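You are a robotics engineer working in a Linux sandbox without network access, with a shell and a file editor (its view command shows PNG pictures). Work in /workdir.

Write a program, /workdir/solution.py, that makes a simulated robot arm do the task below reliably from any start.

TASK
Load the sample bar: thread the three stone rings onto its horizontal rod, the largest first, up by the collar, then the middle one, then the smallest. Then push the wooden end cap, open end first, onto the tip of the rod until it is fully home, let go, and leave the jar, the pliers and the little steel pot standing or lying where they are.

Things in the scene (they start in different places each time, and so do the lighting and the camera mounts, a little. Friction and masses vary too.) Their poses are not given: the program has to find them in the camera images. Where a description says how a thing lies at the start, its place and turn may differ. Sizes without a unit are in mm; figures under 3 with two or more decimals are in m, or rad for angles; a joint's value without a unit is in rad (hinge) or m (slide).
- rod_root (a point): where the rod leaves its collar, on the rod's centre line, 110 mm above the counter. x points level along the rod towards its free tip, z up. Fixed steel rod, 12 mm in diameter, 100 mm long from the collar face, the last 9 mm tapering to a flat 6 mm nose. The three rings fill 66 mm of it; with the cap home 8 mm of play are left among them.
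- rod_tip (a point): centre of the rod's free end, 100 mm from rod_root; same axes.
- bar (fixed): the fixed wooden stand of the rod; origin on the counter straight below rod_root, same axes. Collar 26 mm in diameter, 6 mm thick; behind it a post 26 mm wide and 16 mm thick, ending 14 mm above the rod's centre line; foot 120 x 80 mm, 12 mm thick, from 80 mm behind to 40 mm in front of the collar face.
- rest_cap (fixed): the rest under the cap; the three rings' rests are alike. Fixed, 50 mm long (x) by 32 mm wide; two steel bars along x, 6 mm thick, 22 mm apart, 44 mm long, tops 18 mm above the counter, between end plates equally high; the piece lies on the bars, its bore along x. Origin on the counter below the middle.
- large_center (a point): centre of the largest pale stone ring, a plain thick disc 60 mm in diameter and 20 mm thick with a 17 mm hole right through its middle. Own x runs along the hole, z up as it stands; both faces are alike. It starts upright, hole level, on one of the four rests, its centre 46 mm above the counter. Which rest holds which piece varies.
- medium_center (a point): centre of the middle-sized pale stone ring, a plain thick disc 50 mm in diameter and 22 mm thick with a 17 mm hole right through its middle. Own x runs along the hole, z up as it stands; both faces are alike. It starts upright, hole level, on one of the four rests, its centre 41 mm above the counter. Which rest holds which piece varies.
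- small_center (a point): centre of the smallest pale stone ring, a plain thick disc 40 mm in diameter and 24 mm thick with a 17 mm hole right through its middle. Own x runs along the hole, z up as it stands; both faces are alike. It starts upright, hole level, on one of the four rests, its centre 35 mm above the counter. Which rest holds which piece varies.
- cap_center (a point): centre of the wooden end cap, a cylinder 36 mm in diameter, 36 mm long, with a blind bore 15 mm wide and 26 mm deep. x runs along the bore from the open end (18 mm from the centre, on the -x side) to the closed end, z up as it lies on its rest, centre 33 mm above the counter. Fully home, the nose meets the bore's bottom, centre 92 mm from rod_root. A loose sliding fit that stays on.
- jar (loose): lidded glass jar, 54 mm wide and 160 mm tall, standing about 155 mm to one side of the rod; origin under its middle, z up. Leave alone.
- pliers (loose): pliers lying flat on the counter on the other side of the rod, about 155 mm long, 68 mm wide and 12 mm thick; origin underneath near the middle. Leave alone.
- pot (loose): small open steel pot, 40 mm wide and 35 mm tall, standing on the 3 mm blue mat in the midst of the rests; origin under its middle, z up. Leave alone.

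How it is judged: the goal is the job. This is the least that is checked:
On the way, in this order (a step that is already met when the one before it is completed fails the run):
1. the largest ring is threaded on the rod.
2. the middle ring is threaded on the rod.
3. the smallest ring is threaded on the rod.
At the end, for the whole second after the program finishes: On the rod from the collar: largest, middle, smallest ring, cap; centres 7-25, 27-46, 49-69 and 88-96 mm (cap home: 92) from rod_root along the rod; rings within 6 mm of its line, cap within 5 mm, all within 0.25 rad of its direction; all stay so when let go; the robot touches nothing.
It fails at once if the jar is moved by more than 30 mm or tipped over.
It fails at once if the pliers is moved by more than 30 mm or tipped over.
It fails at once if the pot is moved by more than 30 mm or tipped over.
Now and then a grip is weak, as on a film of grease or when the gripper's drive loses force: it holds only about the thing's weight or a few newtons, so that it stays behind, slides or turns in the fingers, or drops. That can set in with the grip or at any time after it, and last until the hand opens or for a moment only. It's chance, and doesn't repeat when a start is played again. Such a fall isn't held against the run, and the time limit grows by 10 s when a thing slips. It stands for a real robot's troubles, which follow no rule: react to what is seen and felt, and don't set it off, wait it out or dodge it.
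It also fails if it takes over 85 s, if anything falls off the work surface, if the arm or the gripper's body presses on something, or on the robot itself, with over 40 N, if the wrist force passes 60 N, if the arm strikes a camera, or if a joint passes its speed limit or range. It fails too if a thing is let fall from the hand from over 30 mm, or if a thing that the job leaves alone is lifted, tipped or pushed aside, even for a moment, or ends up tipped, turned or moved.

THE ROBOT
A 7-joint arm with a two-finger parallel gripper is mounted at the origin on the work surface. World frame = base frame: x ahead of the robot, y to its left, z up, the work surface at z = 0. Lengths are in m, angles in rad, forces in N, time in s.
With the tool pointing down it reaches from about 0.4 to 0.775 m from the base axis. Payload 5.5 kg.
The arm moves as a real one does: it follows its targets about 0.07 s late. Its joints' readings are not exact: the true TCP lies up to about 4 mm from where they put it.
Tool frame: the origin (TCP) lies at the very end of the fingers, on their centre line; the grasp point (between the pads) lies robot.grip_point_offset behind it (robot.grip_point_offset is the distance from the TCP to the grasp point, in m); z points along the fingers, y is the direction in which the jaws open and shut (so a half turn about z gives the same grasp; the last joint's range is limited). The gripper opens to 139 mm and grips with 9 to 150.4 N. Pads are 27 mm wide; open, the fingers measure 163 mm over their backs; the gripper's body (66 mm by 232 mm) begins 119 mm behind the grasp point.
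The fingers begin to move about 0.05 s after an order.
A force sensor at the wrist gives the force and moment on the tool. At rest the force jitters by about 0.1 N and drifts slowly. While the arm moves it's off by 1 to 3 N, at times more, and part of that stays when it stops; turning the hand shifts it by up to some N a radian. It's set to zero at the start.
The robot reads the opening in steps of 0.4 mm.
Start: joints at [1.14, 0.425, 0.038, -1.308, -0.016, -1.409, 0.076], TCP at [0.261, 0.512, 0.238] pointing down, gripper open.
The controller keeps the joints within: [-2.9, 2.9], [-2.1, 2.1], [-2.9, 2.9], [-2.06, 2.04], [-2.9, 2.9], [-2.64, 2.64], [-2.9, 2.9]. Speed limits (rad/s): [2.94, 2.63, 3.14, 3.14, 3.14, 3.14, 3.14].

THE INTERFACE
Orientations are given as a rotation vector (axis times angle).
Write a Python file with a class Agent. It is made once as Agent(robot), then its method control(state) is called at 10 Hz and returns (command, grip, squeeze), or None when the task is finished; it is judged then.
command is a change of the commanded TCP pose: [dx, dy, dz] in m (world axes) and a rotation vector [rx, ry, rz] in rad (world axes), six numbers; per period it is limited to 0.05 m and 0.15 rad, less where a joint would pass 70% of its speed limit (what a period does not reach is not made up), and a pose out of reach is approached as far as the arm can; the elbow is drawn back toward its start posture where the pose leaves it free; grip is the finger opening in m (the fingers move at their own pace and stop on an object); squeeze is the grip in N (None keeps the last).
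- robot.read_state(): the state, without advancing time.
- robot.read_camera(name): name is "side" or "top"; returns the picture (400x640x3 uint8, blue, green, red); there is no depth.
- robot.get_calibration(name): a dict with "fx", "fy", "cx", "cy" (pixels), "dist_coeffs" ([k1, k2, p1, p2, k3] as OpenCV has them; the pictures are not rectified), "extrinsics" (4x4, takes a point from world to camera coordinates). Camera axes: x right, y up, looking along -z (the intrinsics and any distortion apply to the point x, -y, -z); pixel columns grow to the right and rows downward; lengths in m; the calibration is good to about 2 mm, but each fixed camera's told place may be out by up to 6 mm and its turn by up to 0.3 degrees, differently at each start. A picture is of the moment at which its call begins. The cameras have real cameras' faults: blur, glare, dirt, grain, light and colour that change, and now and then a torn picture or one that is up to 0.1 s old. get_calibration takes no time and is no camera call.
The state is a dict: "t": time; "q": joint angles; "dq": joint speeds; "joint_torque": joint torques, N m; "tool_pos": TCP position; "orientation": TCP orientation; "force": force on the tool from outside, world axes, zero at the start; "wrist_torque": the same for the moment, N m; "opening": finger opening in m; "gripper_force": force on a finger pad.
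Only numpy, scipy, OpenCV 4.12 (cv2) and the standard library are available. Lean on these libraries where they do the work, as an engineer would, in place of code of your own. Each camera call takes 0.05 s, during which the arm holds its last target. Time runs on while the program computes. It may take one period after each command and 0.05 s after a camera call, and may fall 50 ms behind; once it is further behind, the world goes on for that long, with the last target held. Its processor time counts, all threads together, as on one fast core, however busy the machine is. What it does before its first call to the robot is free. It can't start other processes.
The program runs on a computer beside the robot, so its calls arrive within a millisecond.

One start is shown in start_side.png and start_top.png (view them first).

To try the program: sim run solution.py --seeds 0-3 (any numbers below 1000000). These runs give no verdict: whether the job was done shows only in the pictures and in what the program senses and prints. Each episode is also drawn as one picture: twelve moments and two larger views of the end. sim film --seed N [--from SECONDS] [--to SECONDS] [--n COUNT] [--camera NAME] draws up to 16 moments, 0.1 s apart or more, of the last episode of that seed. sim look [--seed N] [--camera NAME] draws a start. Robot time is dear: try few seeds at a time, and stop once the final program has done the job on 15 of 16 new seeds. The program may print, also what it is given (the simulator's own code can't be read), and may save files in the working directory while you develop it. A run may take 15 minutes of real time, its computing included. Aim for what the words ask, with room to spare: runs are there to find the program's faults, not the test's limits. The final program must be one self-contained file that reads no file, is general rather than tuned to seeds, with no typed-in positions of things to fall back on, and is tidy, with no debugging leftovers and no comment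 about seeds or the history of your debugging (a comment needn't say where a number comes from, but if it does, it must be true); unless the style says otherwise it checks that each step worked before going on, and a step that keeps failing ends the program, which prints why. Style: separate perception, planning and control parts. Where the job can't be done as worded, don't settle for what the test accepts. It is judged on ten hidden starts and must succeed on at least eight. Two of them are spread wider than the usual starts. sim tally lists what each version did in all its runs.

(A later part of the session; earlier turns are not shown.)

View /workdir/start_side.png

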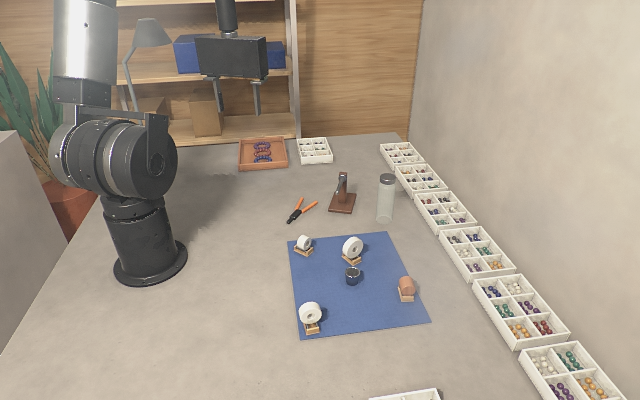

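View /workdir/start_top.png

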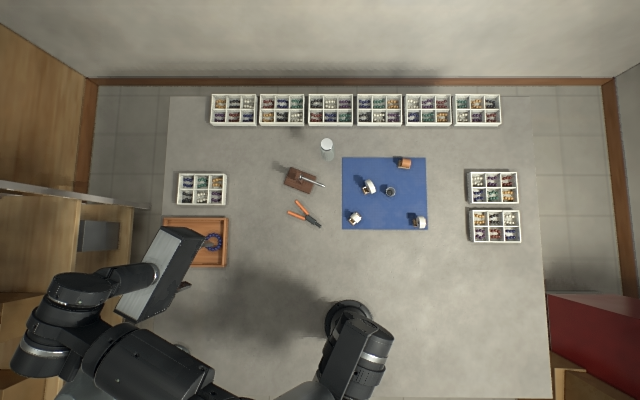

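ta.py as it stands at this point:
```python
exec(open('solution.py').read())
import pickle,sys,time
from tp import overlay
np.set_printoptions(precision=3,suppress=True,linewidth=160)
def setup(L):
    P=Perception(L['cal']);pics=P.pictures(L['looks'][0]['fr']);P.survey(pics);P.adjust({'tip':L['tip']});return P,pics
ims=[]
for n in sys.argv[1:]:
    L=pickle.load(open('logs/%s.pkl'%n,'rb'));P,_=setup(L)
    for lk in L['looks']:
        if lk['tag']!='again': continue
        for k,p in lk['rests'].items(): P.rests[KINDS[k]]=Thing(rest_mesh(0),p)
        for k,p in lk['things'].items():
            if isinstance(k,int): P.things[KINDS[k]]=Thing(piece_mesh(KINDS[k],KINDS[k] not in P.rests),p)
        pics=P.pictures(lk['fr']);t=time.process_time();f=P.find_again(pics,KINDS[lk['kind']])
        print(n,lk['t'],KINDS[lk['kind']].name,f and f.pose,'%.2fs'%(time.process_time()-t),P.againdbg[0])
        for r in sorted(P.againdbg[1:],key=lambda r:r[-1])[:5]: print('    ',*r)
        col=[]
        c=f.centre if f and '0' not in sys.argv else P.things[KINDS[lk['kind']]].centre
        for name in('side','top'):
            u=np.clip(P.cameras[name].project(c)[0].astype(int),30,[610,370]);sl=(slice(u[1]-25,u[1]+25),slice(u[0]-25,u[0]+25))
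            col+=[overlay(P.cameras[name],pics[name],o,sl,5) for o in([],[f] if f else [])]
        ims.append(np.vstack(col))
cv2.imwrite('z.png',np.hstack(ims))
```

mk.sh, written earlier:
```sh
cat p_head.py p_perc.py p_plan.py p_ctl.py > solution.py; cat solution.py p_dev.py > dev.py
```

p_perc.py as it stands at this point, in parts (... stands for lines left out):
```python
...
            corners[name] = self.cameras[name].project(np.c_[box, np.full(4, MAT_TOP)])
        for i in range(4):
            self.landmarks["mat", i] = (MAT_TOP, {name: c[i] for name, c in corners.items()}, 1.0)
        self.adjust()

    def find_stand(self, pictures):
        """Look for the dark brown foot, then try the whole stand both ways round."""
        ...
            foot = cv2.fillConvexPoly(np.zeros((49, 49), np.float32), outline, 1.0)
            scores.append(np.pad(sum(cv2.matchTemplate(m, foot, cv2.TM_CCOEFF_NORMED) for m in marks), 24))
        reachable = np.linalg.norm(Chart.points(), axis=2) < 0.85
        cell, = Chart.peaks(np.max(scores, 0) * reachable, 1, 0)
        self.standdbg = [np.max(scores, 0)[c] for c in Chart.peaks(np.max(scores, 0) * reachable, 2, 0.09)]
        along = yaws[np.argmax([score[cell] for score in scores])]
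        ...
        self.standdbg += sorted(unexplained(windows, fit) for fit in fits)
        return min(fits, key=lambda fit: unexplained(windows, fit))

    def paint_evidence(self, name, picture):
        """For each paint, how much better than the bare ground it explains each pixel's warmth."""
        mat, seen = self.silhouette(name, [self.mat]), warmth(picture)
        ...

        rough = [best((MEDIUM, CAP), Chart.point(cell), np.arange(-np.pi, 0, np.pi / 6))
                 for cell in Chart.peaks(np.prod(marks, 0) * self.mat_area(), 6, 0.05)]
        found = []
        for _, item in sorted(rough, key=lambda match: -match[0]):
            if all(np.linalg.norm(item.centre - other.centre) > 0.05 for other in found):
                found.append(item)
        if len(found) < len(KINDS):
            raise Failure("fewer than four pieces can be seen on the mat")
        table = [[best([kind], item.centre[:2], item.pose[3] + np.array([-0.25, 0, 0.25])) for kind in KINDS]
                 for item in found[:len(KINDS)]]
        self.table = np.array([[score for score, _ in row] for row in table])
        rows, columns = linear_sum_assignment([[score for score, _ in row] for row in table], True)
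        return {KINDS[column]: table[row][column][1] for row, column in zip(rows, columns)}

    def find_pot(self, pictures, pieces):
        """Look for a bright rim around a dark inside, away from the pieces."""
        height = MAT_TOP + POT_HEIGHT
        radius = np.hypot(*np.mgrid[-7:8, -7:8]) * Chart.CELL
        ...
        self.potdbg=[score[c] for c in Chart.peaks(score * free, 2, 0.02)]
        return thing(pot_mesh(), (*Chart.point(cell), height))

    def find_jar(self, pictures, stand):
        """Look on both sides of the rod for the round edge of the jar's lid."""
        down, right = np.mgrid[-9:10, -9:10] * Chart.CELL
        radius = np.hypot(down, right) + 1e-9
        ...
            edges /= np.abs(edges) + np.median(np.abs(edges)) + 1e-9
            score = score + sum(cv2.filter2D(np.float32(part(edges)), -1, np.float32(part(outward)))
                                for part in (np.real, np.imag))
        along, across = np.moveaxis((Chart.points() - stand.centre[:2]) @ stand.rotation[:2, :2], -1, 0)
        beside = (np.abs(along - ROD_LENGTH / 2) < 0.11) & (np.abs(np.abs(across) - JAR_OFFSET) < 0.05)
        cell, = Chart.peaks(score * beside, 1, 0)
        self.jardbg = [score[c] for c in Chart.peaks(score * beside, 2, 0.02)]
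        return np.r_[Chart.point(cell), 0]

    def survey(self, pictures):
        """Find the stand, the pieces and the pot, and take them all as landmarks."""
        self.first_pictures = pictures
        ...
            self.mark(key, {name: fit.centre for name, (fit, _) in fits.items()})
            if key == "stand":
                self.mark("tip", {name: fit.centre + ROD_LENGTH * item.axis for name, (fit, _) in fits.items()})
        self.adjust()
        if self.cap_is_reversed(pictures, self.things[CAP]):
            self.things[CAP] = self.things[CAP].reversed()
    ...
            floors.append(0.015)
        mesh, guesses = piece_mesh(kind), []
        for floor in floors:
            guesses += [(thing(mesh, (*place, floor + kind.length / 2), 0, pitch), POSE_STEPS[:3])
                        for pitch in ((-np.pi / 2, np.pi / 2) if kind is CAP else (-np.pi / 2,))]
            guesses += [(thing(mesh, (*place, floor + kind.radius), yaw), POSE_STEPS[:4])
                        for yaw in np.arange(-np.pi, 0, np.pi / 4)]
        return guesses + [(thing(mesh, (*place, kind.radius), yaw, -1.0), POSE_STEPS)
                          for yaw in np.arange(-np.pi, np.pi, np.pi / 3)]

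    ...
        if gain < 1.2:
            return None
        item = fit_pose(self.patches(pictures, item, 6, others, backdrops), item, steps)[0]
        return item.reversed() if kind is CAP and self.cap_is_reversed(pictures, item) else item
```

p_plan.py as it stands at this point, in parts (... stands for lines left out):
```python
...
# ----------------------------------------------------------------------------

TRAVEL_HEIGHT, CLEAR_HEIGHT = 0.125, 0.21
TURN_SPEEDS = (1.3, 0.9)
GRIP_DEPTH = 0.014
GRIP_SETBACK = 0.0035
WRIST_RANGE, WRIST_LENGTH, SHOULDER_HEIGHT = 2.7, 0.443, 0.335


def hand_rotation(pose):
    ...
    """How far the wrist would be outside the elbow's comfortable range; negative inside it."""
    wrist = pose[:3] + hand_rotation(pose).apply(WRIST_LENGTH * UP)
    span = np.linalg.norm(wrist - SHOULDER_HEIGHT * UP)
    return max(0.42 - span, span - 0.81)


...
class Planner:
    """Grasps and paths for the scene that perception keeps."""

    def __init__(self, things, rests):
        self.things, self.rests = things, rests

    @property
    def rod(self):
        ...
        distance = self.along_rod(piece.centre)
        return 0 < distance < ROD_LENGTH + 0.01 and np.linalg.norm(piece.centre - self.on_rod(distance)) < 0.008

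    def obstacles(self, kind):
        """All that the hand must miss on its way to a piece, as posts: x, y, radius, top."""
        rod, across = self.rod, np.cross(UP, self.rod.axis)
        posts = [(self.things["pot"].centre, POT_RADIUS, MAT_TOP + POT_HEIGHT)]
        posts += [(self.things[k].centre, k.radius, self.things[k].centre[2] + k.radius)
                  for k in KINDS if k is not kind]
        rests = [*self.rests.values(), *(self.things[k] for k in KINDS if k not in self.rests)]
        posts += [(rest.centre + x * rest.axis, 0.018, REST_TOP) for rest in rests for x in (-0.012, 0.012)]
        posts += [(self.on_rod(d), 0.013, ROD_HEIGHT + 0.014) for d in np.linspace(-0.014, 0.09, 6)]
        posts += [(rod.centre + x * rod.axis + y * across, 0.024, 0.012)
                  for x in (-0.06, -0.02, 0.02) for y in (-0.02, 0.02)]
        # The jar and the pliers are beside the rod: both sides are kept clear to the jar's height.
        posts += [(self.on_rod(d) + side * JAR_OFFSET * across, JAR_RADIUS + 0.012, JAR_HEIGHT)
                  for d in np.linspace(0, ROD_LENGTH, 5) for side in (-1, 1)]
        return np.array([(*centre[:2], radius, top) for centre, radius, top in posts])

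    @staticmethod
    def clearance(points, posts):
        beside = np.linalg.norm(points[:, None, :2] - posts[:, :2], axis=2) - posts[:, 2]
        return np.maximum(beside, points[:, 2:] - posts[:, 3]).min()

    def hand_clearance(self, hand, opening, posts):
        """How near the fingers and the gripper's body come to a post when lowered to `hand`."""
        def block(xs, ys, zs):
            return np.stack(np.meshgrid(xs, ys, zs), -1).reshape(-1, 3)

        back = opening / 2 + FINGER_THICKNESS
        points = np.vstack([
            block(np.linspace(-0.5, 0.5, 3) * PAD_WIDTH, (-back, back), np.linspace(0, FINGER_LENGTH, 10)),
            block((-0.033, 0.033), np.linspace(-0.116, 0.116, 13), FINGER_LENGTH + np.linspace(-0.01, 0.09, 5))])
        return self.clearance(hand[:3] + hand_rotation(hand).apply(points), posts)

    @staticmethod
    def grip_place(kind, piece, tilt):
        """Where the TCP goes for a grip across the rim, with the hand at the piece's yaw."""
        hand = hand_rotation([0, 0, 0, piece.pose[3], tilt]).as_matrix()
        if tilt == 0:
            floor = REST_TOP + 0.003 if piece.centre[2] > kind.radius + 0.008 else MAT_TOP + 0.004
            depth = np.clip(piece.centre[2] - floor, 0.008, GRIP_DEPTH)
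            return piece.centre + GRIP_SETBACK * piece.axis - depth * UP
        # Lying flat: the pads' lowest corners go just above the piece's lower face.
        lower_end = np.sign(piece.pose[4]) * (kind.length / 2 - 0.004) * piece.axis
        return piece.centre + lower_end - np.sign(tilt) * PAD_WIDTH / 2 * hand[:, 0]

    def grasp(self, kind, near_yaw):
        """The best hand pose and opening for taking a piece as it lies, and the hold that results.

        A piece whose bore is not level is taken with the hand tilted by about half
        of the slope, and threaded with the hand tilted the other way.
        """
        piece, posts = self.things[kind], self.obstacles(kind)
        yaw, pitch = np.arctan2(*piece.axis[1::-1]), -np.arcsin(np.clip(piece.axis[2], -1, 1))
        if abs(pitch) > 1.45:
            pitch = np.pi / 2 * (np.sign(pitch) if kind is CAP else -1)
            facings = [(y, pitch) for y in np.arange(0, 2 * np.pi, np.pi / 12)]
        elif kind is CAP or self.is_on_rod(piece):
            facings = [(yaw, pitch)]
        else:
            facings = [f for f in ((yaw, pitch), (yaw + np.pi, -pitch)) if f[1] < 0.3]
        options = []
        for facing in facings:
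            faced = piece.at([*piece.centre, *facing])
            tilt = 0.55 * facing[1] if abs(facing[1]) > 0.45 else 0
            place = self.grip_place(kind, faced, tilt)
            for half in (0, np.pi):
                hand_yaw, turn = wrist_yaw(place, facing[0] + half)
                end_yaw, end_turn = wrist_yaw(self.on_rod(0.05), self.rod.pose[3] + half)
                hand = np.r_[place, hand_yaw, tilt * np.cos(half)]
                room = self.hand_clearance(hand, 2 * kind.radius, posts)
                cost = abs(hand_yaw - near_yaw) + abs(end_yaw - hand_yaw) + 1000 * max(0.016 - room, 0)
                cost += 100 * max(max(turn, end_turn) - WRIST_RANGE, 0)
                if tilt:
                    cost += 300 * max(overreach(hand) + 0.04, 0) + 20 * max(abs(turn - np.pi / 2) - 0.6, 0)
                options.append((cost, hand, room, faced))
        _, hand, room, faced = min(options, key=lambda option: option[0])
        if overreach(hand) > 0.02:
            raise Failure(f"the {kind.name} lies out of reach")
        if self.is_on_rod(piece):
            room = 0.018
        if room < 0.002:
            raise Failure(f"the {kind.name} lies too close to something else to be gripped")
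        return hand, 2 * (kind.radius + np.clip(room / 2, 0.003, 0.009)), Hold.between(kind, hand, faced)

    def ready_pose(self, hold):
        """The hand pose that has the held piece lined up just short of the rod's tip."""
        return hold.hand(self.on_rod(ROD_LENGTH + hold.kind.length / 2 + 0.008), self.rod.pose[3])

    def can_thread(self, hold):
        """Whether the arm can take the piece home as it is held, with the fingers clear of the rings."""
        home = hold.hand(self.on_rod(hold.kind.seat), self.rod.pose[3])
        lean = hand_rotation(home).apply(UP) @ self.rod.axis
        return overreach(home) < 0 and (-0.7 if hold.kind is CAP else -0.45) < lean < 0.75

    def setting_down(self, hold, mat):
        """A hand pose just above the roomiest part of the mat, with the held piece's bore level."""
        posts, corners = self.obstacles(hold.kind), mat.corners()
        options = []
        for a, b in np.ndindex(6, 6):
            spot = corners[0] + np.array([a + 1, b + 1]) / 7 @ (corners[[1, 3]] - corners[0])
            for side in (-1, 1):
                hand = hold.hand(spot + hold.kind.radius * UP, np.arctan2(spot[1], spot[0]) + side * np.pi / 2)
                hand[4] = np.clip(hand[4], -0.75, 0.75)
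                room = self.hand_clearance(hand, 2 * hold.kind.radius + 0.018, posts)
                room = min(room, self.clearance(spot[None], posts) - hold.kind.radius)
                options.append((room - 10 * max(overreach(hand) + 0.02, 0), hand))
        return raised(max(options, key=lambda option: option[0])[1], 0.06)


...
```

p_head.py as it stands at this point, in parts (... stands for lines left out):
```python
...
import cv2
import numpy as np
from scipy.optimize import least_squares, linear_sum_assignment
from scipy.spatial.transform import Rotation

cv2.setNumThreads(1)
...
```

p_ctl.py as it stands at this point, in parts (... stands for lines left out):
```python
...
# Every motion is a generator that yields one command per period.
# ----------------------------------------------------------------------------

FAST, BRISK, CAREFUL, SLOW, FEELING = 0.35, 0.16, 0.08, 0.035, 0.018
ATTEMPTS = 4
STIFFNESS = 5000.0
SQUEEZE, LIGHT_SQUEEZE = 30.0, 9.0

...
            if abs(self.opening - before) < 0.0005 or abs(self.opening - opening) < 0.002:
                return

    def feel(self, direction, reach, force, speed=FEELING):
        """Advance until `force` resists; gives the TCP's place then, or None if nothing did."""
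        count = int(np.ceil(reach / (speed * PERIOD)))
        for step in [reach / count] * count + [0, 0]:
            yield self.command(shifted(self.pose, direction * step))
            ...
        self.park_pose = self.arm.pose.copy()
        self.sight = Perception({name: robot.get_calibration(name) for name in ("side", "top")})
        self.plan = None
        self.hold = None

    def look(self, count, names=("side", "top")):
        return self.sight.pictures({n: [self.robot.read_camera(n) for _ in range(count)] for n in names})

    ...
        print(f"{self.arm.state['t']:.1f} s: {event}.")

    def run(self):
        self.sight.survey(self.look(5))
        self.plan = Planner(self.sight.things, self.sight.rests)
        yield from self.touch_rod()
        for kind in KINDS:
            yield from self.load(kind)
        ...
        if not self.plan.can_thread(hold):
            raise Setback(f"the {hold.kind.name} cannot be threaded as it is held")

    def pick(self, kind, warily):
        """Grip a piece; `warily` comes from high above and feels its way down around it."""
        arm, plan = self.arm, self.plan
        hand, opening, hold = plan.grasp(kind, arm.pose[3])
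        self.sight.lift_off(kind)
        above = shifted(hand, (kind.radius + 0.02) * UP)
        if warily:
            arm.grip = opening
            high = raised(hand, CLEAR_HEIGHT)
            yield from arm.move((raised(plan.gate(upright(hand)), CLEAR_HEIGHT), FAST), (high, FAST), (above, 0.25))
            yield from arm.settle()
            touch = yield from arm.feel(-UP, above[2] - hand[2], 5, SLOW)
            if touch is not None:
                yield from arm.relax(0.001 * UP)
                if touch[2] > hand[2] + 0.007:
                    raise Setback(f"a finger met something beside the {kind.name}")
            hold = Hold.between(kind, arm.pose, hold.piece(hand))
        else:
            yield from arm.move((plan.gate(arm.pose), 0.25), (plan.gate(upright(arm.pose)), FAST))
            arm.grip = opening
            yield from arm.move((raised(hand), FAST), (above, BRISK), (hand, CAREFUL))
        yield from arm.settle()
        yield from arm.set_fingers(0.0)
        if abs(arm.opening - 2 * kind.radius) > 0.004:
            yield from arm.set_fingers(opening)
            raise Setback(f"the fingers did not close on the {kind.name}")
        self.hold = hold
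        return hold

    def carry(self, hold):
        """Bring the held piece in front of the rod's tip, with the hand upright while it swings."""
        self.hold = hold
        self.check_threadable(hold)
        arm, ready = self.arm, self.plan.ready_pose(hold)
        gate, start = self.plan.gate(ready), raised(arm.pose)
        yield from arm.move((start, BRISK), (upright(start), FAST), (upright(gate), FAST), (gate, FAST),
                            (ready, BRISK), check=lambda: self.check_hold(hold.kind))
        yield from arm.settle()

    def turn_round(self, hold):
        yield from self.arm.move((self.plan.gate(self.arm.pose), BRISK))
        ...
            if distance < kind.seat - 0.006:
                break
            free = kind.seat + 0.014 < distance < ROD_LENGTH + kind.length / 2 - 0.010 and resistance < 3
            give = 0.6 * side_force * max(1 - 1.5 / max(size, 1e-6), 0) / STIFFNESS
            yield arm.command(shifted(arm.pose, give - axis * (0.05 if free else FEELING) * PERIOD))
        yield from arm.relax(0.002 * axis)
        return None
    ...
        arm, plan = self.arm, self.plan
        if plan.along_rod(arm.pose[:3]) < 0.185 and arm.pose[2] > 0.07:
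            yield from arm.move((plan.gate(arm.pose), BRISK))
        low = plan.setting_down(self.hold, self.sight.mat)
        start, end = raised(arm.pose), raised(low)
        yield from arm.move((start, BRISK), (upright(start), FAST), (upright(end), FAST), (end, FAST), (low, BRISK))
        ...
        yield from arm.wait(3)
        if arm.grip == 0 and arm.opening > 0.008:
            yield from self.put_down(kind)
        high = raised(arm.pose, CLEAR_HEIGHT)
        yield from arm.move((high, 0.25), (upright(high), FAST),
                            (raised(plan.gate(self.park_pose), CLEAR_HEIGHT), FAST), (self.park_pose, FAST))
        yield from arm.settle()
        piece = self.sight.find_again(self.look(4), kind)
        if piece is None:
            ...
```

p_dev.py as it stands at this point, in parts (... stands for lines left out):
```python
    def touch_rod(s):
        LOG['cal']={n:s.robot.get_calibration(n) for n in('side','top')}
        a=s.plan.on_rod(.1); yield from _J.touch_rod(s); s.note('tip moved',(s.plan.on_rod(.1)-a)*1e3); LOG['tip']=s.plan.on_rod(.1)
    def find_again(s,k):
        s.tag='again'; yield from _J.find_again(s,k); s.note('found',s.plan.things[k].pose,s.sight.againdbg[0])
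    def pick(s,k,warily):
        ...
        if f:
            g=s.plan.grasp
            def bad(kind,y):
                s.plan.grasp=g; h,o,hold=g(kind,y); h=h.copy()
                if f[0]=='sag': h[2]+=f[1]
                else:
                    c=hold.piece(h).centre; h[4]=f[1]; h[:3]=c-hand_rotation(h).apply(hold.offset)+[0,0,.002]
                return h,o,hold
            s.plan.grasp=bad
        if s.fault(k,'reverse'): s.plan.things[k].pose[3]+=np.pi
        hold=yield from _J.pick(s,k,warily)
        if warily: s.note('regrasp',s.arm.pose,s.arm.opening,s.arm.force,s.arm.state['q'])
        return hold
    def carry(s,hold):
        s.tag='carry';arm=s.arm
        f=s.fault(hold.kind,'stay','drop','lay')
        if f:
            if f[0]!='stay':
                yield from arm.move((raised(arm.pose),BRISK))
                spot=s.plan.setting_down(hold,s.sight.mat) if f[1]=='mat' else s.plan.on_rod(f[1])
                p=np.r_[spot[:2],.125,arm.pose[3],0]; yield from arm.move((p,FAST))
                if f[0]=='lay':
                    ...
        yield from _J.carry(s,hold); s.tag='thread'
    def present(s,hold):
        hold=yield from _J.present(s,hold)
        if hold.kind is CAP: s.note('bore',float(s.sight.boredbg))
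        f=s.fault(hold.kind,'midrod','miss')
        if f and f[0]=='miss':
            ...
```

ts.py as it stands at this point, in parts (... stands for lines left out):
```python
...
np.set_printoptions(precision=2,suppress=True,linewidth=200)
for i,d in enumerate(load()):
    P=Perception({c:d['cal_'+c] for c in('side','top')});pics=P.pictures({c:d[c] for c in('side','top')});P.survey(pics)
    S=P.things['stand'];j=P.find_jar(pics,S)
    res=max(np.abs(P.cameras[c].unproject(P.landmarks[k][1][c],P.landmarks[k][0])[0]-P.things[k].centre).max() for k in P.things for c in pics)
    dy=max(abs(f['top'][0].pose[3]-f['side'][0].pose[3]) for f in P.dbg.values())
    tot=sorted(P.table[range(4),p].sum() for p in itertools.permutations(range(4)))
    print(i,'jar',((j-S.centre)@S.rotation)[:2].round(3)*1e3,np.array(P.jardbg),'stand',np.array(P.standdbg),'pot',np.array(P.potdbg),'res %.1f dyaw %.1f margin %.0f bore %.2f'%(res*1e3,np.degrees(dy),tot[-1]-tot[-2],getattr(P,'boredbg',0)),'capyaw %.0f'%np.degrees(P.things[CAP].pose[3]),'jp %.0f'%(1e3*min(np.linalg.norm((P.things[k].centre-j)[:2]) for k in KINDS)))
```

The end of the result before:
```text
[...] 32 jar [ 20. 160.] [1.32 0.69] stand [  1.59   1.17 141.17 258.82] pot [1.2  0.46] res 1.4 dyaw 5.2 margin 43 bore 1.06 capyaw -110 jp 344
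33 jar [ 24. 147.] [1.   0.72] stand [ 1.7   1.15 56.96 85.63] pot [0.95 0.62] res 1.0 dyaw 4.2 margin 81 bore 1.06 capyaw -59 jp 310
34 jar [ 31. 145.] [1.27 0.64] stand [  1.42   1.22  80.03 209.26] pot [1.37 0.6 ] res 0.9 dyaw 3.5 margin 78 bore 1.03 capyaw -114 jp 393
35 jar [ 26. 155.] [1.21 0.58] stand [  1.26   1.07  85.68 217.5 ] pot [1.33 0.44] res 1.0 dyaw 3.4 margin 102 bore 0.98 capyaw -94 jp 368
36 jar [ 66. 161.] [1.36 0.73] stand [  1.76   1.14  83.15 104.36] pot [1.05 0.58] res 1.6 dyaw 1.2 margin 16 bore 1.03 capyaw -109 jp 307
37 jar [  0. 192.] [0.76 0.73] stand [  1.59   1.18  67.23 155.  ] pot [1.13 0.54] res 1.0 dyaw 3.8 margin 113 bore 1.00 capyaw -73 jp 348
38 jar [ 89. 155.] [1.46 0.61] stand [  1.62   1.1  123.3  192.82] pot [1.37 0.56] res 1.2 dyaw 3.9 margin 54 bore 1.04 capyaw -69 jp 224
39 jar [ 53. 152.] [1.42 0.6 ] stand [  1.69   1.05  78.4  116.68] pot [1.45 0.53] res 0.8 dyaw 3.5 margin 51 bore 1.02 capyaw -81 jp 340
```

```bash
cd /workdir; python3 - <<'E'
s=open('p_perc.py').read()
a=s.index('        cell, = Chart.peaks(np.max(scores, 0) * reachable');b=s.index('    def paint_evidence')
s=s[:a]+'''        found = []
        for cell in Chart.peaks(np.max(scores, 0) * reachable, 3, 0.09):
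            along = yaws[np.argmax([score[cell] for score in scores])]
            guesses = [thing(stand_mesh(), (*(Chart.point(cell) + 0.020 * heading(yaw)[:2]), ROD_HEIGHT), yaw)
                       for yaw in (along, along - np.pi)]
            fits = [fit_pose(self.patches(pictures, g, 6), g, SLIDE_AND_TURN, 2)[0] for g in guesses]
            windows = [patch for fit in fits for patch in self.patches(pictures, fit, 3)]
            fit = min(fits, key=lambda fit: unexplained(windows, fit))
            explained = np.mean([1 - unexplained([w], fit) / unexplained([w], None) for w in windows])
            found.append((np.max(scores, 0)[cell] * explained, fit))
        self.standdbg = [f[0] for f in found]
        return max(found, key=lambda match: match[0])[1]

'''+s[b:]
a=s.index('        table = [[best([kind]');b=s.index('    def find_pot')
s=s[:a]+'''        found, fits, misfits = found[:len(KINDS)], [], []
        for item in found:
            windows = self.patches(pictures, item, 7, [other for other in found if other is not item])
            guesses = [best([kind], item.centre[:2], item.pose[3] + np.array([-0.25, 0, 0.25])) for kind in KINDS]
            fits.append([fit_pose(windows, guess, SLIDE_AND_TURN, 2)[0] for _, guess in guesses])
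            misfits.append([np.log(unexplained(windows, fit)) - 0.002 * score
                            for fit, (score, _) in zip(fits[-1], guesses)])
        self.table = -100 * np.array(misfits)
        return {KINDS[column]: fits[row][column] for row, column in zip(*linear_sum_assignment(misfits))}

'''+s[b:]
a=s.index('        beside = (np.abs(along');b=s.index('    def survey')
s=s[:a]+'''        score = score * (np.abs(along - ROD_LENGTH / 2) < 0.09) * (np.abs(np.abs(across) - JAR_OFFSET) < 0.03)
        self.jardbg = [score[c] for c in Chart.peaks(score, 2, 0.02)]
        return [Chart.point(cell) for cell in Chart.peaks(score, 4, 0.025) if score[cell] >= 0.8 * score.max()]

'''+s[b:]
s=s.replace('''"""Look on both sides of the rod for the round edge of the jar's lid."""''','''"""Every place beside the rod where the round edge of the jar's lid may be."""''')
s=s.replace('''        self.adjust()
        if self.cap_is''','''        self.adjust()
        if self.cap_is''')
s=s.replace('''            guesses += [(thing(mesh, (*place, floor + kind.length / 2), 0, pitch), POSE_STEPS[:3])
                        for pitch in ((-np.pi / 2, np.pi / 2) if kind is CAP else (-np.pi / 2,))]
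''','''            guesses.append((thing(mesh, (*place, floor + kind.length / 2), 0, np.pi / 2), POSE_STEPS[:3]))
''').replace("for yaw in np.arange(-np.pi, 0, np.pi / 4)]\n        return guesses","for yaw in np.arange(0, np.pi, np.pi / 4)]\n        return guesses")
s=s.replace('''        return item.reversed() if kind is CAP''','''        slope = abs(item.axis[2])
        item.pose[2] = max(item.pose[2], slope * kind.length / 2 + np.sqrt(max(1 - slope ** 2, 0)) * kind.radius)
        return item.reversed() if kind is CAP''')
open('p_perc.py','w').write(s)

s=open('p_plan.py').read()
s=s.replace("WRIST_RANGE, WRIST_LENGTH, SHOULDER_HEIGHT = 2.7, 0.443, 0.335","WRIST_RANGE, WRIST_LENGTH, SHOULDER_HEIGHT = 2.7, 0.448, 0.324").replace("max(0.42 - span, span - 0.81)","max(0.43 - span, span - 0.81)")
s=s.replace('''    def __init__(self, things, rests):
        self.things, self.rests = things, rests
''','''    def __init__(self, things, rests, jar_places):
        self.things, self.rests, self.jar_places = things, rests, jar_places
''')
a=s.index('    def obstacles');b=s.index('    def ready_pose')
s=s[:a]+'''    def obstacles(self, kind):
        """All that the hand must miss on its way to a piece, as posts: x, y, radius, bottom, top."""
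        rod, across = self.rod, np.cross(UP, self.rod.axis)
        posts = [(self.things["pot"].centre, POT_RADIUS, 0, MAT_TOP + POT_HEIGHT)]
        posts += [(place, JAR_RADIUS + 0.005, 0, JAR_HEIGHT) for place in self.jar_places]
        for other in set(KINDS) - {kind}:
            centre = self.things[other].centre
            posts.append((centre, other.radius, centre[2] - other.radius, centre[2] + other.radius))
        rests = [*self.rests.values(), *(self.things[k] for k in KINDS if k not in self.rests)]
        posts += [(rest.centre + x * rest.axis, 0.018, 0, REST_TOP) for rest in rests for x in (-0.012, 0.012)]
        posts += [(self.on_rod(-0.012), 0.015, 0, ROD_HEIGHT + 0.014)]
        posts += [(self.on_rod(d), ROD_RADIUS, ROD_HEIGHT - ROD_RADIUS, ROD_HEIGHT + ROD_RADIUS)
                  for d in np.arange(0.004, ROD_LENGTH, 0.01)]
        posts += [(self.on_rod(d) + y * across, 0.022, 0, 0.012) for d in (-0.06, -0.02, 0.02) for y in (-0.02, 0.02)]
        # The pliers lie across the rod from the jar; all of the strip they may be on is kept clear.
        side = -np.sign((self.jar_places[0] - rod.centre[:2]) @ across[:2])
        posts += [(self.on_rod(d) + side * JAR_OFFSET * across, 0.05, 0, 0.012) for d in np.linspace(-0.02, 0.14, 5)]
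        return np.array([(*centre[:2], *sizes) for centre, *sizes in posts])

    @staticmethod
    def clearance(points, posts):
        beside = cdist(points[:, :2], posts[:, :2]) - posts[:, 2]
        return np.maximum.reduce([beside, posts[:, 3] - points[:, 2:], points[:, 2:] - posts[:, 4]]).min()

    def hand_clearance(self, route, opening, posts):
        """How near the fingers and the gripper's body come to a post along hand poses `route`."""
        def block(xs, ys, zs):
            return np.stack(np.meshgrid(xs, ys, zs), -1).reshape(-1, 3)

        back = opening / 2 + FINGER_THICKNESS
        points = hand_rotation(route[-1]).apply(np.vstack([
            block(np.linspace(-0.5, 0.5, 3) * PAD_WIDTH, (-back, back), np.linspace(0, FINGER_LENGTH, 10)),
            block((-0.033, 0.033), np.linspace(-0.116, 0.116, 9), FINGER_LENGTH + np.linspace(0, 0.09, 3))]))
        places = np.vstack([np.linspace(a[:3], b[:3], 5) for a, b in zip(route, route[1:])])
        return self.clearance((places[:, None] + points).reshape(-1, 3), posts)

    def route(self, kind, hand):
        """The hand's way in to a grip: down from above, or in from ahead to a piece under the rod."""
        above = shifted(hand, (kind.radius + 0.02) * UP)
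        along, across, _ = (hand[:3] - self.rod.centre) @ self.rod.rotation
        if hand[2] < 0.05 and -0.04 < along < ROD_LENGTH + 0.05 and abs(across) < kind.radius + 0.035:
            above = shifted(hand, 0.033 * UP)
            ahead = shifted(above, (ROD_LENGTH + 0.06 - along) * self.rod.axis)
            return [raised(ahead), ahead, above, hand]
        return [raised(above), above, hand]

    @staticmethod
    def grip_place(kind, piece, tilt):
        """Where the TCP goes for a grip across the rim, with the hand at the piece's yaw."""
        x, _, z = hand_rotation([0, 0, 0, piece.pose[3], tilt]).as_matrix().T
        if abs(piece.pose[4]) < STEEP:
            floor = REST_TOP + 0.003 if piece.centre[2] > kind.radius + 0.008 else MAT_TOP + 0.004
            depth = np.clip(piece.centre[2] - floor - abs(x[2]) * PAD_WIDTH / 2, 0.008, GRIP_DEPTH)
            return piece.centre + GRIP_SETBACK * piece.axis - depth * z
        # The pads' lowest corners go just above the piece's lower face.
        lower_end = np.sign(piece.pose[4]) * (kind.length / 2 - 0.004) * piece.axis
        return piece.centre + lower_end - np.sign(tilt) * PAD_WIDTH / 2 * x

    def facings(self, kind):
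        """The yaws and pitches that describe a piece equally well as it lies."""
        piece = self.things[kind]
        yaw, pitch = np.arctan2(*piece.axis[1::-1]), -np.arcsin(np.clip(piece.axis[2], -1, 1))
        if abs(pitch) > 1.45:
            pitch = np.pi / 2 * (np.sign(pitch) if kind is CAP else -1)
            return [(yaw, pitch) for yaw in np.arange(0, 2 * np.pi, np.pi / 12)]
        if kind is CAP or self.is_on_rod(piece):
            return [(yaw, pitch)]
        return [facing for facing in ((yaw, pitch), (yaw + np.pi, -pitch)) if facing[1] < 0.3]

    def grasp(self, kind, near_yaw):
        """The best route and opening for taking a piece as it lies, and the hold that results.

        A piece whose bore is steep is taken with the hand tilted by about half of
        the slope, and threaded with the hand tilted the other way.
        """
        piece, posts, options = self.things[kind], self.obstacles(kind), []
        on_rod = self.is_on_rod(piece)
        for yaw, pitch in self.facings(kind):
            faced = piece.at([*piece.centre, yaw, pitch])
            tilts = [0.55 * pitch] if abs(pitch) >= STEEP else [0] if on_rod else [0, -0.3, 0.3]
            for tilt in tilts:
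                place = self.grip_place(kind, faced, tilt)
                room = 0.018 if on_rod else self.hand_clearance(
                    self.route(kind, np.r_[place, yaw, tilt]), 2 * kind.radius, posts)
                for half in (0, np.pi):
                    hand_yaw, turn = wrist_yaw(place, yaw + half)
                    end_yaw, end_turn = wrist_yaw(self.on_rod(0.05), self.rod.pose[3] + half)
                    hand = np.r_[place, hand_yaw, tilt * np.cos(half)]
                    cost = abs(hand_yaw - near_yaw) + abs(end_yaw - hand_yaw) + 20 * abs(tilt)
                    cost += 1000 * max(0.016 - room, 0) + 100 * max(max(turn, end_turn) - WRIST_RANGE, 0)
                    cost += 300 * max(overreach(hand) + (0.03 if tilt else -0.02), 0)
                    if abs(pitch) >= STEEP:
                        cost += 20 * max(abs(turn - np.pi / 2) - 0.5, 0)
                    options.append((cost, hand, room, faced))
        _, hand, room, faced = min(options, key=lambda option: option[0])
        if overreach(hand) > 0.04:
            raise Failure(f"the {kind.name} lies out of reach")
        if room < 0.002:
            raise Failure(f"the {kind.name} lies too close to something else to be gripped")
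        opening = 2 * (kind.radius + np.clip(room / 2, 0.003, 0.009))
        return self.route(kind, hand), opening, Hold.between(kind, hand, faced)

'''+s[b:]
s=s.replace("GRIP_SETBACK = 0.0035\n","GRIP_SETBACK = 0.0035\nSTEEP = 0.45\n")
s=s.replace('''        return overreach(home) < 0 and (-0.7''','''        in_reach = abs(lean) < 0.1 or max(overreach(home), overreach(self.ready_pose(hold))) < 0
        return in_reach and (-0.7''')
s=s.replace("room = self.hand_clearance(hand, 2 * hold.kind.radius + 0.018, posts)","room = self.hand_clearance([raised(hand), hand], 2 * hold.kind.radius + 0.018, posts)")
s=s.replace('''        for a, b in np.ndindex(6, 6):
            spot = corners[0] + np.array([a + 1, b + 1]) / 7 @''','''        for a, b in np.ndindex(5, 5):
            spot = corners[0] + np.array([a + 1, b + 1]) / 6 @''')
s=s.replace('''options.append((room - 10 * max(overreach(hand) + 0.02, 0), hand))
        return raised(max(options, key=lambda option: option[0])[1], 0.06)''','''options.append((min(room, 0.04) - 10 * max(overreach(hand) + 0.02, 0) - 0.002 * abs(hand[3] - near_yaw), hand))
        return shifted(max(options, key=lambda option: option[0])[1], 0.018 * UP)''').replace("def setting_down(self, hold, mat):","def setting_down(self, hold, mat, near_yaw):")
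s=s.replace("TURN_SPEEDS = (1.3, 0.9)","TURN_SPEEDS = (1.3, 0.8)")
open('p_plan.py','w').write(s)
s=open('p_head.py').read()
s=s.replace("from scipy.spatial.transform","from scipy.spatial.distance import cdist\nfrom scipy.spatial.transform")
open('p_head.py','w').write(s)

s=open('p_ctl.py').read()
s=s.replace("FAST, BRISK, CAREFUL, SLOW, FEELING = 0.35, 0.16, 0.08, 0.035, 0.018","FAST, BRISK, CAREFUL, FEELING = 0.35, 0.16, 0.08, 0.018")
s=s.replace("STIFFNESS = 5000.0","STIFFNESS = np.array([5000.0, 5000.0, 12000.0])")
s=s.replace("def feel(self, direction, reach, force, speed=FEELING):","def feel(self, direction, reach, force):").replace("reach / (speed * PERIOD)","reach / (FEELING * PERIOD)")
s=s.replace('''        self.sight.survey(self.look(5))
        self.plan = Planner(self.sight.things, self.sight.rests)
''','''        pictures = self.look(5)
        self.sight.survey(pictures)
        self.plan = Planner(self.sight.things, self.sight.rests, self.sight.find_jar(pictures))
''')
a=s.index('    def pick(self');b=s.index('    def carry(')
s=s[:a]+'''    def pick(self, kind, warily):
        """Grip a piece and lift it clear; `warily` comes from high above and feels its way down."""
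        arm, plan = self.arm, self.plan
        route, opening, hold = plan.grasp(kind, arm.pose[3])
        entry, *lower, hand = route
        self.sight.lift_off(kind)
        if warily:
            arm.grip = opening
            yield from arm.move((raised(plan.gate(upright(hand)), CLEAR_HEIGHT), FAST),
                                (raised(entry, CLEAR_HEIGHT), FAST), (entry, FAST),
                                *((pose, BRISK) for pose in lower), (shifted(hand, 0.028 * UP), CAREFUL))
            yield from arm.settle()
            touch = yield from arm.feel(-UP, 0.028, 3)
            if touch is not None:
                yield from arm.relax(0.001 * UP)
                if touch[2] > hand[2] + 0.007:
                    yield from arm.move(*((pose, BRISK) for pose in route[-2::-1]))
                    raise Setback(f"a finger met something beside the {kind.name}")
            hold = Hold.between(kind, arm.pose, hold.piece(hand))
        else:
            yield from arm.move((plan.gate(arm.pose), 0.25), (plan.gate(upright(arm.pose)), FAST))
            arm.grip = opening
            yield from arm.move((entry, FAST), *((pose, BRISK) for pose in lower), (hand, CAREFUL))
        yield from arm.settle()
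        yield from arm.set_fingers(0.0)
        self.hold, self.way_out = hold, route[-2::-1]
        if abs(arm.opening - 2 * kind.radius) > 0.004:
            yield from arm.set_fingers(opening)
            raise Setback(f"the fingers did not close on the {kind.name}")
        return hold

    def way_up(self):
        """The legs that take the hand from where it is to travel height, back along its way in."""
        route, self.way_out = self.way_out, []
        if self.arm.pose[2] > 0.07 or not route:
            route = [raised(self.arm.pose)]
        return [(pose, BRISK) for pose in route] + [(upright(route[-1]), FAST)]

'''+s[b:]
s=s.replace('''"""Grip a piece and lift it clear;''','''"""Grip a piece;''')
s=s.replace('''                    yield from arm.move(*((pose, BRISK) for pose in route[-2::-1]))
''','').replace('''        self.sight.lift_off(kind)
''','''        self.sight.lift_off(kind)
        self.way_out = route[-2::-1]
''').replace("self.hold, self.way_out = hold, route[-2::-1]","self.hold = hold")
s=s.replace('''        gate, start = self.plan.gate(ready), raised(arm.pose)
        yield from arm.move((start, BRISK), (upright(start), FAST), (upright(gate), FAST), (gate, FAST),
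                            (ready, BRISK), check=lambda: self.check_hold(hold.kind))
''','''        gate = self.plan.gate(ready)
        yield from arm.move(*self.way_up(), (upright(gate), FAST), (gate, FAST), (ready, BRISK),
                            check=lambda: self.check_hold(hold.kind))
''')
s=s.replace('''        route, self.way_out = self.way_out, []
        if self.arm.pose[2] > 0.07 or not route:
            route = [raised(self.arm.pose)]
''','''        low = self.way_out and self.arm.pose[2] < 0.07
        route = self.way_out if low else [raised(self.arm.pose)]
''')
s=s.replace("        self.hold = None\n","        self.hold = None\n        self.way_out = []\n")
a=s.index('        low = plan.setting_down');b=s.index('    def find_again')
s=s[:a]+'''        low = plan.setting_down(self.hold, self.sight.mat, arm.pose[3])
        legs, self.way_out = self.way_up(), []
        yield from arm.move(*legs, (upright(raised(low)), FAST), (raised(low), FAST), (low, BRISK))
        yield from arm.settle()
        finger_height = low[2] - abs(np.sin(low[4])) * PAD_WIDTH / 2
        yield from arm.feel(-UP, finger_height - MAT_TOP - 0.003, 2.5)
        yield from arm.relax()
        yield from self.release(kind)

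'''+s[b:]
s=s.replace('''        high = raised(arm.pose, CLEAR_HEIGHT)
        yield from arm.move((high, 0.25), (upright(high), FAST),
                            (raised(plan.gate(self.park_pose), CLEAR_HEIGHT), FAST), (self.park_pose, FAST))
''','''        *legs, (top, _) = self.way_up()
        if np.linalg.norm(arm.pose[:3] - self.park_pose[:3]) > 0.01:
            yield from arm.move(*legs, (raised(legs[-1][0], CLEAR_HEIGHT), FAST), (raised(top, CLEAR_HEIGHT), FAST),
                                (raised(plan.gate(self.park_pose), CLEAR_HEIGHT), FAST), (self.park_pose, FAST))
''')
s=s.replace('''            give = 0.6 * side_force * max(1 - 1.5 / max(size, 1e-6), 0) / STIFFNESS
''','''            give = np.clip(0.6 * side_force * max(1 - 1.5 / max(size, 1e-6), 0) / STIFFNESS, -0.0012, 0.0012)
''')
open('p_ctl.py','w').write(s)
s=open('p_perc.py').read()
s=s.replace("def find_jar(self, pictures, stand):","def find_jar(self, pictures):").replace("        along, across = np.moveaxis(","        stand = self.things[\"stand\"]\n        along, across = np.moveaxis(")
open('p_perc.py','w').write(s)
s=open('p_dev.py').read()
s=s.replace("setting_down(hold,s.sight.mat)","setting_down(hold,s.sight.mat,arm.pose[3])").replace("h,o,hold=g(kind,y); h=h.copy()","r,o,hold=g(kind,y); h=r[-1].copy()").replace("return h,o,hold","return s.plan.route(kind,h),o,hold").replace("float(s.sight.boredbg)","float(getattr(s.sight,'boredbg',0))")
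open('p_dev.py','w').write(s)
E
sh mk.sh; python3 - <<'E'
s=open('/workdir/ts.py').read()
s=s.replace("j=P.find_jar(pics,S)","J=P.find_jar(pics);j=np.r_[J[0],0];pl=Planner(P.things,P.rests,J);G=[]\n    for k in KINDS:\n        r,o,h=pl.grasp(k,1.5);P.lift_off(k);G.append('%.0f/%.1f/%.1f'%((o/2-k.radius)*1e3,r[-1][3],r[-1][4]));P.things[k+0 if 0 else k]=P.things[k]")
s=s.replace("'capyaw %.0f'%np.degrees(P.things[CAP].pose[3]),","*G,len(J),").replace("'pot',np.array(P.potdbg),","")
open('/workdir/ts.py','w').write(s)
E
time OMP_NUM_THREADS=1 python3 ts.py;  OMP_NUM_THREADS=1 python3 ta.py 15 | tail -6
```

```text
0 jar [ 83. 151.] [0.92 0.73] stand [1.15 0.51 0.26] res 1.2 dyaw 0.9 margin 127 bore 1.07 9/2.1/-0.0 9/1.1/-0.0 7/0.8/-0.0 6/1.6/-0.0 1 jp 180
1 jar [ 41. 145.] [0.91 0.6 ] stand [1.2  0.4  0.24] res 1.3 dyaw 3.7 margin 115 bore 0.97 9/1.3/-0.0 9/1.4/-0.0 7/1.9/-0.0 6/0.9/-0.0 1 jp 314
2 jar [ 69. 150.] [1.07 0.54] stand [ 1.2   0.37 -1.19] res 1.1 dyaw 2.8 margin 100 bore 1.01 9/0.9/-0.0 9/1.4/-0.0 7/1.6/-0.0 6/1.5/-0.0 1 jp 283
3 jar [ 62. 153.] [1.37 0.55] stand [1.16 0.26 0.11] res 1.5 dyaw 1.7 margin 87 bore 1.01 9/1.5/-0.0 9/1.8/-0.0 7/2.2/-0.0 6/0.9/-0.0 1 jp 299
4 jar [ 47. 152.] [0.9  0.59] stand [1.24 0.33 0.21] res 1.1 dyaw 2.9 margin 114 bore 1.07 9/1.3/-0.0 9/1.5/-0.0 7/1.1/-0.0 6/1.9/-0.0 1 jp 315
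5 jar [ 13. 158.] [1.16 0.6 ] stand [1.2  0.28 0.31] res 1.4 dyaw 2.8 margin 54 bore 1.11 9/0.6/-0.0 9/1.6/-0.0 7/2.4/-0.0 6/1.3/-0.0 1 jp 265
6 jar [ 84. 148.] [0.99 0.51] stand [ 1.25  0.36 -1.06] res 1.2 dyaw 1.7 margin 109 bore 1.00 9/1.2/-0.0 9/2.0/-0.0 7/-0.8/0.0 6/1.3/-0.0 1 jp 328
7 jar [ 71. 151.] [1.32 0.65] stand [1.43 0.39 0.2 ] res 1.2 dyaw 5.4 margin 85 bore 0.00 9/2.2/-0.0 9/1.5/-0.0 7/1.5/-0.0 6/2.5/-0.0 1 jp 140
8 jar [ 77. 146.] [1.32 0.6 ] stand [1.38 0.24 0.14] res 1.0 dyaw 2.1 margin 95 bore 1.01 9/1.5/-0.0 9/1.4/-0.0 7/1.5/-0.0 6/1.3/-0.0 1 jp 303
9 jar [  6. 145.] [0.82 0.57] stand [1.41 0.43 0.46] res 1.1 dyaw 3.4 margin 147 bore 1.04 9/2.2/-0.0 9/1.0/-0.0 7/2.2/-0.0 6/1.9/-0.0 1 jp 384
10 jar [ 35. 157.] [1.25 0.47] stand [1.3  0.18 0.24] res 1.0 dyaw 1.8 margin 157 bore 1.04 9/1.8/-0.0 9/1.3/-0.0 7/2.2/-0.0 6/1.8/-0.0 1 jp 333
11 jar [ 82. 151.] [1.1  0.61] stand [1.08 0.16 0.21] res 1.5 dyaw 5.4 margin 88 bore 1.04 9/1.4/-0.0 9/1.3/-0.0 7/2.1/-0.0 6/1.9/-0.0 1 jp 396
12 jar [ 62. 152.] [1.47 0.82] stand [1.41 0.53 0.25] res 2.0 dyaw 3.4 margin 122 bore 1.00 9/1.3/-0.0 8/1.5/-0.0 7/2.0/-0.0 6/1.2/-0.0 1 jp 213
13 jar [-27. 171.] [0.71 0.7 ] stand [1.35 0.18 0.14] res 1.0 dyaw 2.9 margin 121 bore 1.04 9/2.2/-0.0 8/1.4/-0.0 7/1.6/-0.0 6/1.3/-0.0 4 jp 402
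14 jar [ 24. 160.] [1.45 0.65] stand [1.13 0.38 0.11] res 1.1 dyaw 4.1 margin 72 bore 1.02 9/1.4/-0.0 9/2.2/-0.0 7/1.0/-0.0 6/1.8/-0.0 1 jp 405
15 jar [ 14. 156.] [1.34 0.56] stand [1.34 0.24 0.4 ] res 1.7 dyaw 1.2 margin 128 bore 0.99 9/1.4/-0.0 9/1.3/-0.0 7/2.0/-0.0 6/1.6/-0.0 1 jp 388
16 jar [ 12. 145.] [1.41 0.64] stand [1.48 0.2  0.23] res 1.5 dyaw 3.1 margin 90 bore 1.00 9/1.5/-0.0 9/1.7/-0.0 7/1.7/-0.0 6/1.5/-0.0 1 jp 303
17 jar [ 77. 148.] [0.87 0.62] stand [1.18 0.35 0.26] res 1.1 dyaw 1.4 margin 112 bore 1.09 9/1.1/-0.0 9/0.8/-0.0 7/1.1/-0.0 6/2.2/-0.0 1 jp 327
18 jar [ 20. 155.] [1.31 0.46] stand [1.22 0.24 0.23] res 0.9 dyaw 2.0 margin 107 bore 1.02 9/2.0/-0.0 9/2.1/-0.0 7/1.5/-0.0 6/2.3/-0.0 1 jp 258
19 jar [ 11. 145.] [1.06 0.75] stand [1.23 0.25 0.34] res 1.1 dyaw 3.3 margin 93 bore 1.06 9/-0.6/0.0 9/1.4/-0.0 7/-0.6/0.0 6/2.0/-0.0 1 jp 387
20 jar [ 31. 150.] [1.06 0.56] stand [1.41 0.26 0.31] res 1.0 dyaw 3.3 margin 155 bore 1.01 9/1.9/-0.0 9/1.5/-0.0 7/1.2/-0.0 6/2.3/-0.0 1 jp 273
21 jar [ 79. 151.] [1.17 0.57] stand [1.41 0.42 0.17] res 0.6 dyaw 3.1 margin 120 bore 1.01 9/-0.8/0.0 9/1.7/-0.0 7/1.7/-0.0 6/1.5/-0.0 1 jp 313
22 jar [  5. 160.] [1.24 0.54] stand [1.3  0.22 0.29] res 1.3 dyaw 4.7 margin 81 bore 1.00 9/1.4/-0.0 9/1.5/-0.0 7/1.7/-0.0 6/1.3/-0.0 1 jp 428
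23 jar [ 42. 158.] [1.2  0.57] stand [1.34 0.53 0.44] res 2.0 dyaw 3.6 margin 73 bore 1.01 9/1.8/-0.0 9/2.1/-0.0 7/1.8/-0.0 6/0.9/-0.0 1 jp 211
24 jar [ 14. 166.] [1.36 0.58] stand [1.16 0.31 0.34] res 0.8 dyaw 1.1 margin 146 bore 1.07 9/0.9/-0.0 9/1.7/-0.0 7/1.6/-0.0 6/1.9/-0.0 1 jp 384
25 jar [ 84. 151.] [1.27 0.67] stand [1.3  0.46 0.28] res 1.6 dyaw 1.0 margin 159 bore 1.07 9/1.2/-0.0 9/1.5/-0.0 7/2.0/-0.0 6/2.1/-0.0 1 jp 163
26 jar [ 88. 144.] [1.14 0.6 ] stand [1.12 0.22 0.26] res 1.9 dyaw 2.5 margin 91 bore 1.05 9/1.5/-0.0 9/1.0/-0.0 7/2.0/-0.0 6/1.3/-0.0 1 jp 291
27 jar [ 41. 161.] [0.89 0.74] stand [1.18 0.22 0.18] res 0.7 dyaw 3.7 margin 128 bore 0.98 9/1.4/-0.0 9/1.4/-0.0 7/1.8/-0.0 6/1.5/-0.0 2 jp 389
28 jar [116. 150.] [0.9  0.87] stand [0.92 0.3  0.16] res 1.2 dyaw 1.8 margin 137 bore 1.07 9/1.2/-0.0 9/1.3/-0.0 7/1.5/-0.0 6/1.4/-0.0 2 jp 466
29 jar [ 29. 158.] [1.12 0.53] stand [1.35 0.21 0.14] res 0.8 dyaw 2.0 margin 108 bore 0.99 9/1.6/-0.0 9/1.8/-0.0 7/1.6/-0.0 6/0.9/-0.0 1 jp 412
30 jar [ 68. 155.] [1.31 0.64] stand [0.93 0.23 0.25] res 1.3 dyaw 1.1 margin 126 bore 1.04 9/1.9/-0.0 9/2.3/-0.0 7/1.9/-0.0 6/1.8/-0.0 1 jp 359
31 jar [ 54. 150.] [0.76 0.53] stand [1.4  0.2  0.29] res 0.8 dyaw 3.0 margin 145 bore 0.00 9/1.2/-0.0 9/2.1/-0.0 7/1.4/-0.0 6/-0.5/0.0 1 jp 241
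32 jar [ 19. 160.] [1.32 0.43] stand [1.18 0.25 0.22] res 1.2 dyaw 3.9 margin 101 bore 1.07 9/1.4/-0.0 9/2.0/-0.0 7/1.8/-0.0 6/1.2/-0.0 1 jp 345
33 jar [ 27. 147.] [1.   0.63] stand [1.42 0.27 0.4 ] res 1.2 dyaw 3.6 margin 110 bore 1.06 9/1.6/-0.0 9/1.2/-0.0 7/1.7/-0.0 6/2.1/-0.0 1 jp 308
34 jar [ 30. 144.] [1.27 0.61] stand [1.12 0.18 0.27] res 0.9 dyaw 2.8 margin 122 bore 1.03 9/1.1/-0.0 9/1.7/-0.0 7/1.1/-0.0 6/1.1/-0.0 1 jp 393
35 jar [ 25. 156.] [1.21 0.59] stand [0.88 0.15 0.16] res 0.9 dyaw 3.2 margin 110 bore 0.98 9/1.3/-0.0 9/1.0/-0.0 7/1.9/-0.0 6/1.5/-0.0 1 jp 369
36 jar [ 62. 162.] [1.36 0.73] stand [1.42 0.25 0.38] res 1.5 dyaw 1.2 margin 97 bore 1.04 9/2.0/-0.0 9/1.5/-0.0 7/1.6/-0.0 6/1.2/-0.0 1 jp 311
37 jar [-17. 183.] [0.75 0.56] stand [1.28 0.24 0.03] res 1.0 dyaw 3.2 margin 158 bore 1.01 9/1.9/-0.0 9/1.8/-0.0 7/0.9/-0.0 6/1.9/-0.0 1 jp 363
38 jar [ 89. 155.] [1.46 0.49] stand [1.22 0.23 0.32] res 1.3 dyaw 4.0 margin 121 bore 1.04 9/2.5/-0.0 9/1.5/-0.0 7/1.2/-0.0 6/1.9/-0.0 1 jp 224
39 jar [ 53. 152.] [1.42 0.61] stand [1.28 0.19 0.16] res 0.8 dyaw 4.2 margin 150 bore 1.03 9/2.1/-0.0 9/1.3/-0.0 7/0.9/-0.0 6/1.7/-0.0 1 jp 340
     [ 0.566 -0.074  0.016  2.149  0.   ] 4 -2.424446805615678
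15 78.075 cap [ 0.402  0.183  0.018  4.714 -0.   ] 1.57s 9.270813779345739
     [0.402 0.182 0.013 1.587 0.   ] 4 -9.270813779345739
     [ 0.403  0.182  0.013  2.052 -1.349] 5 -9.25049219395618
     [ 0.326  0.572  0.017 -1.443 -0.901] 5 -0.0
     [ 0.323  0.571  0.02   1.823 -0.866] 5 -0.0

real	2m34.081s
user	2m30.530s
sys	0m1.673s
```

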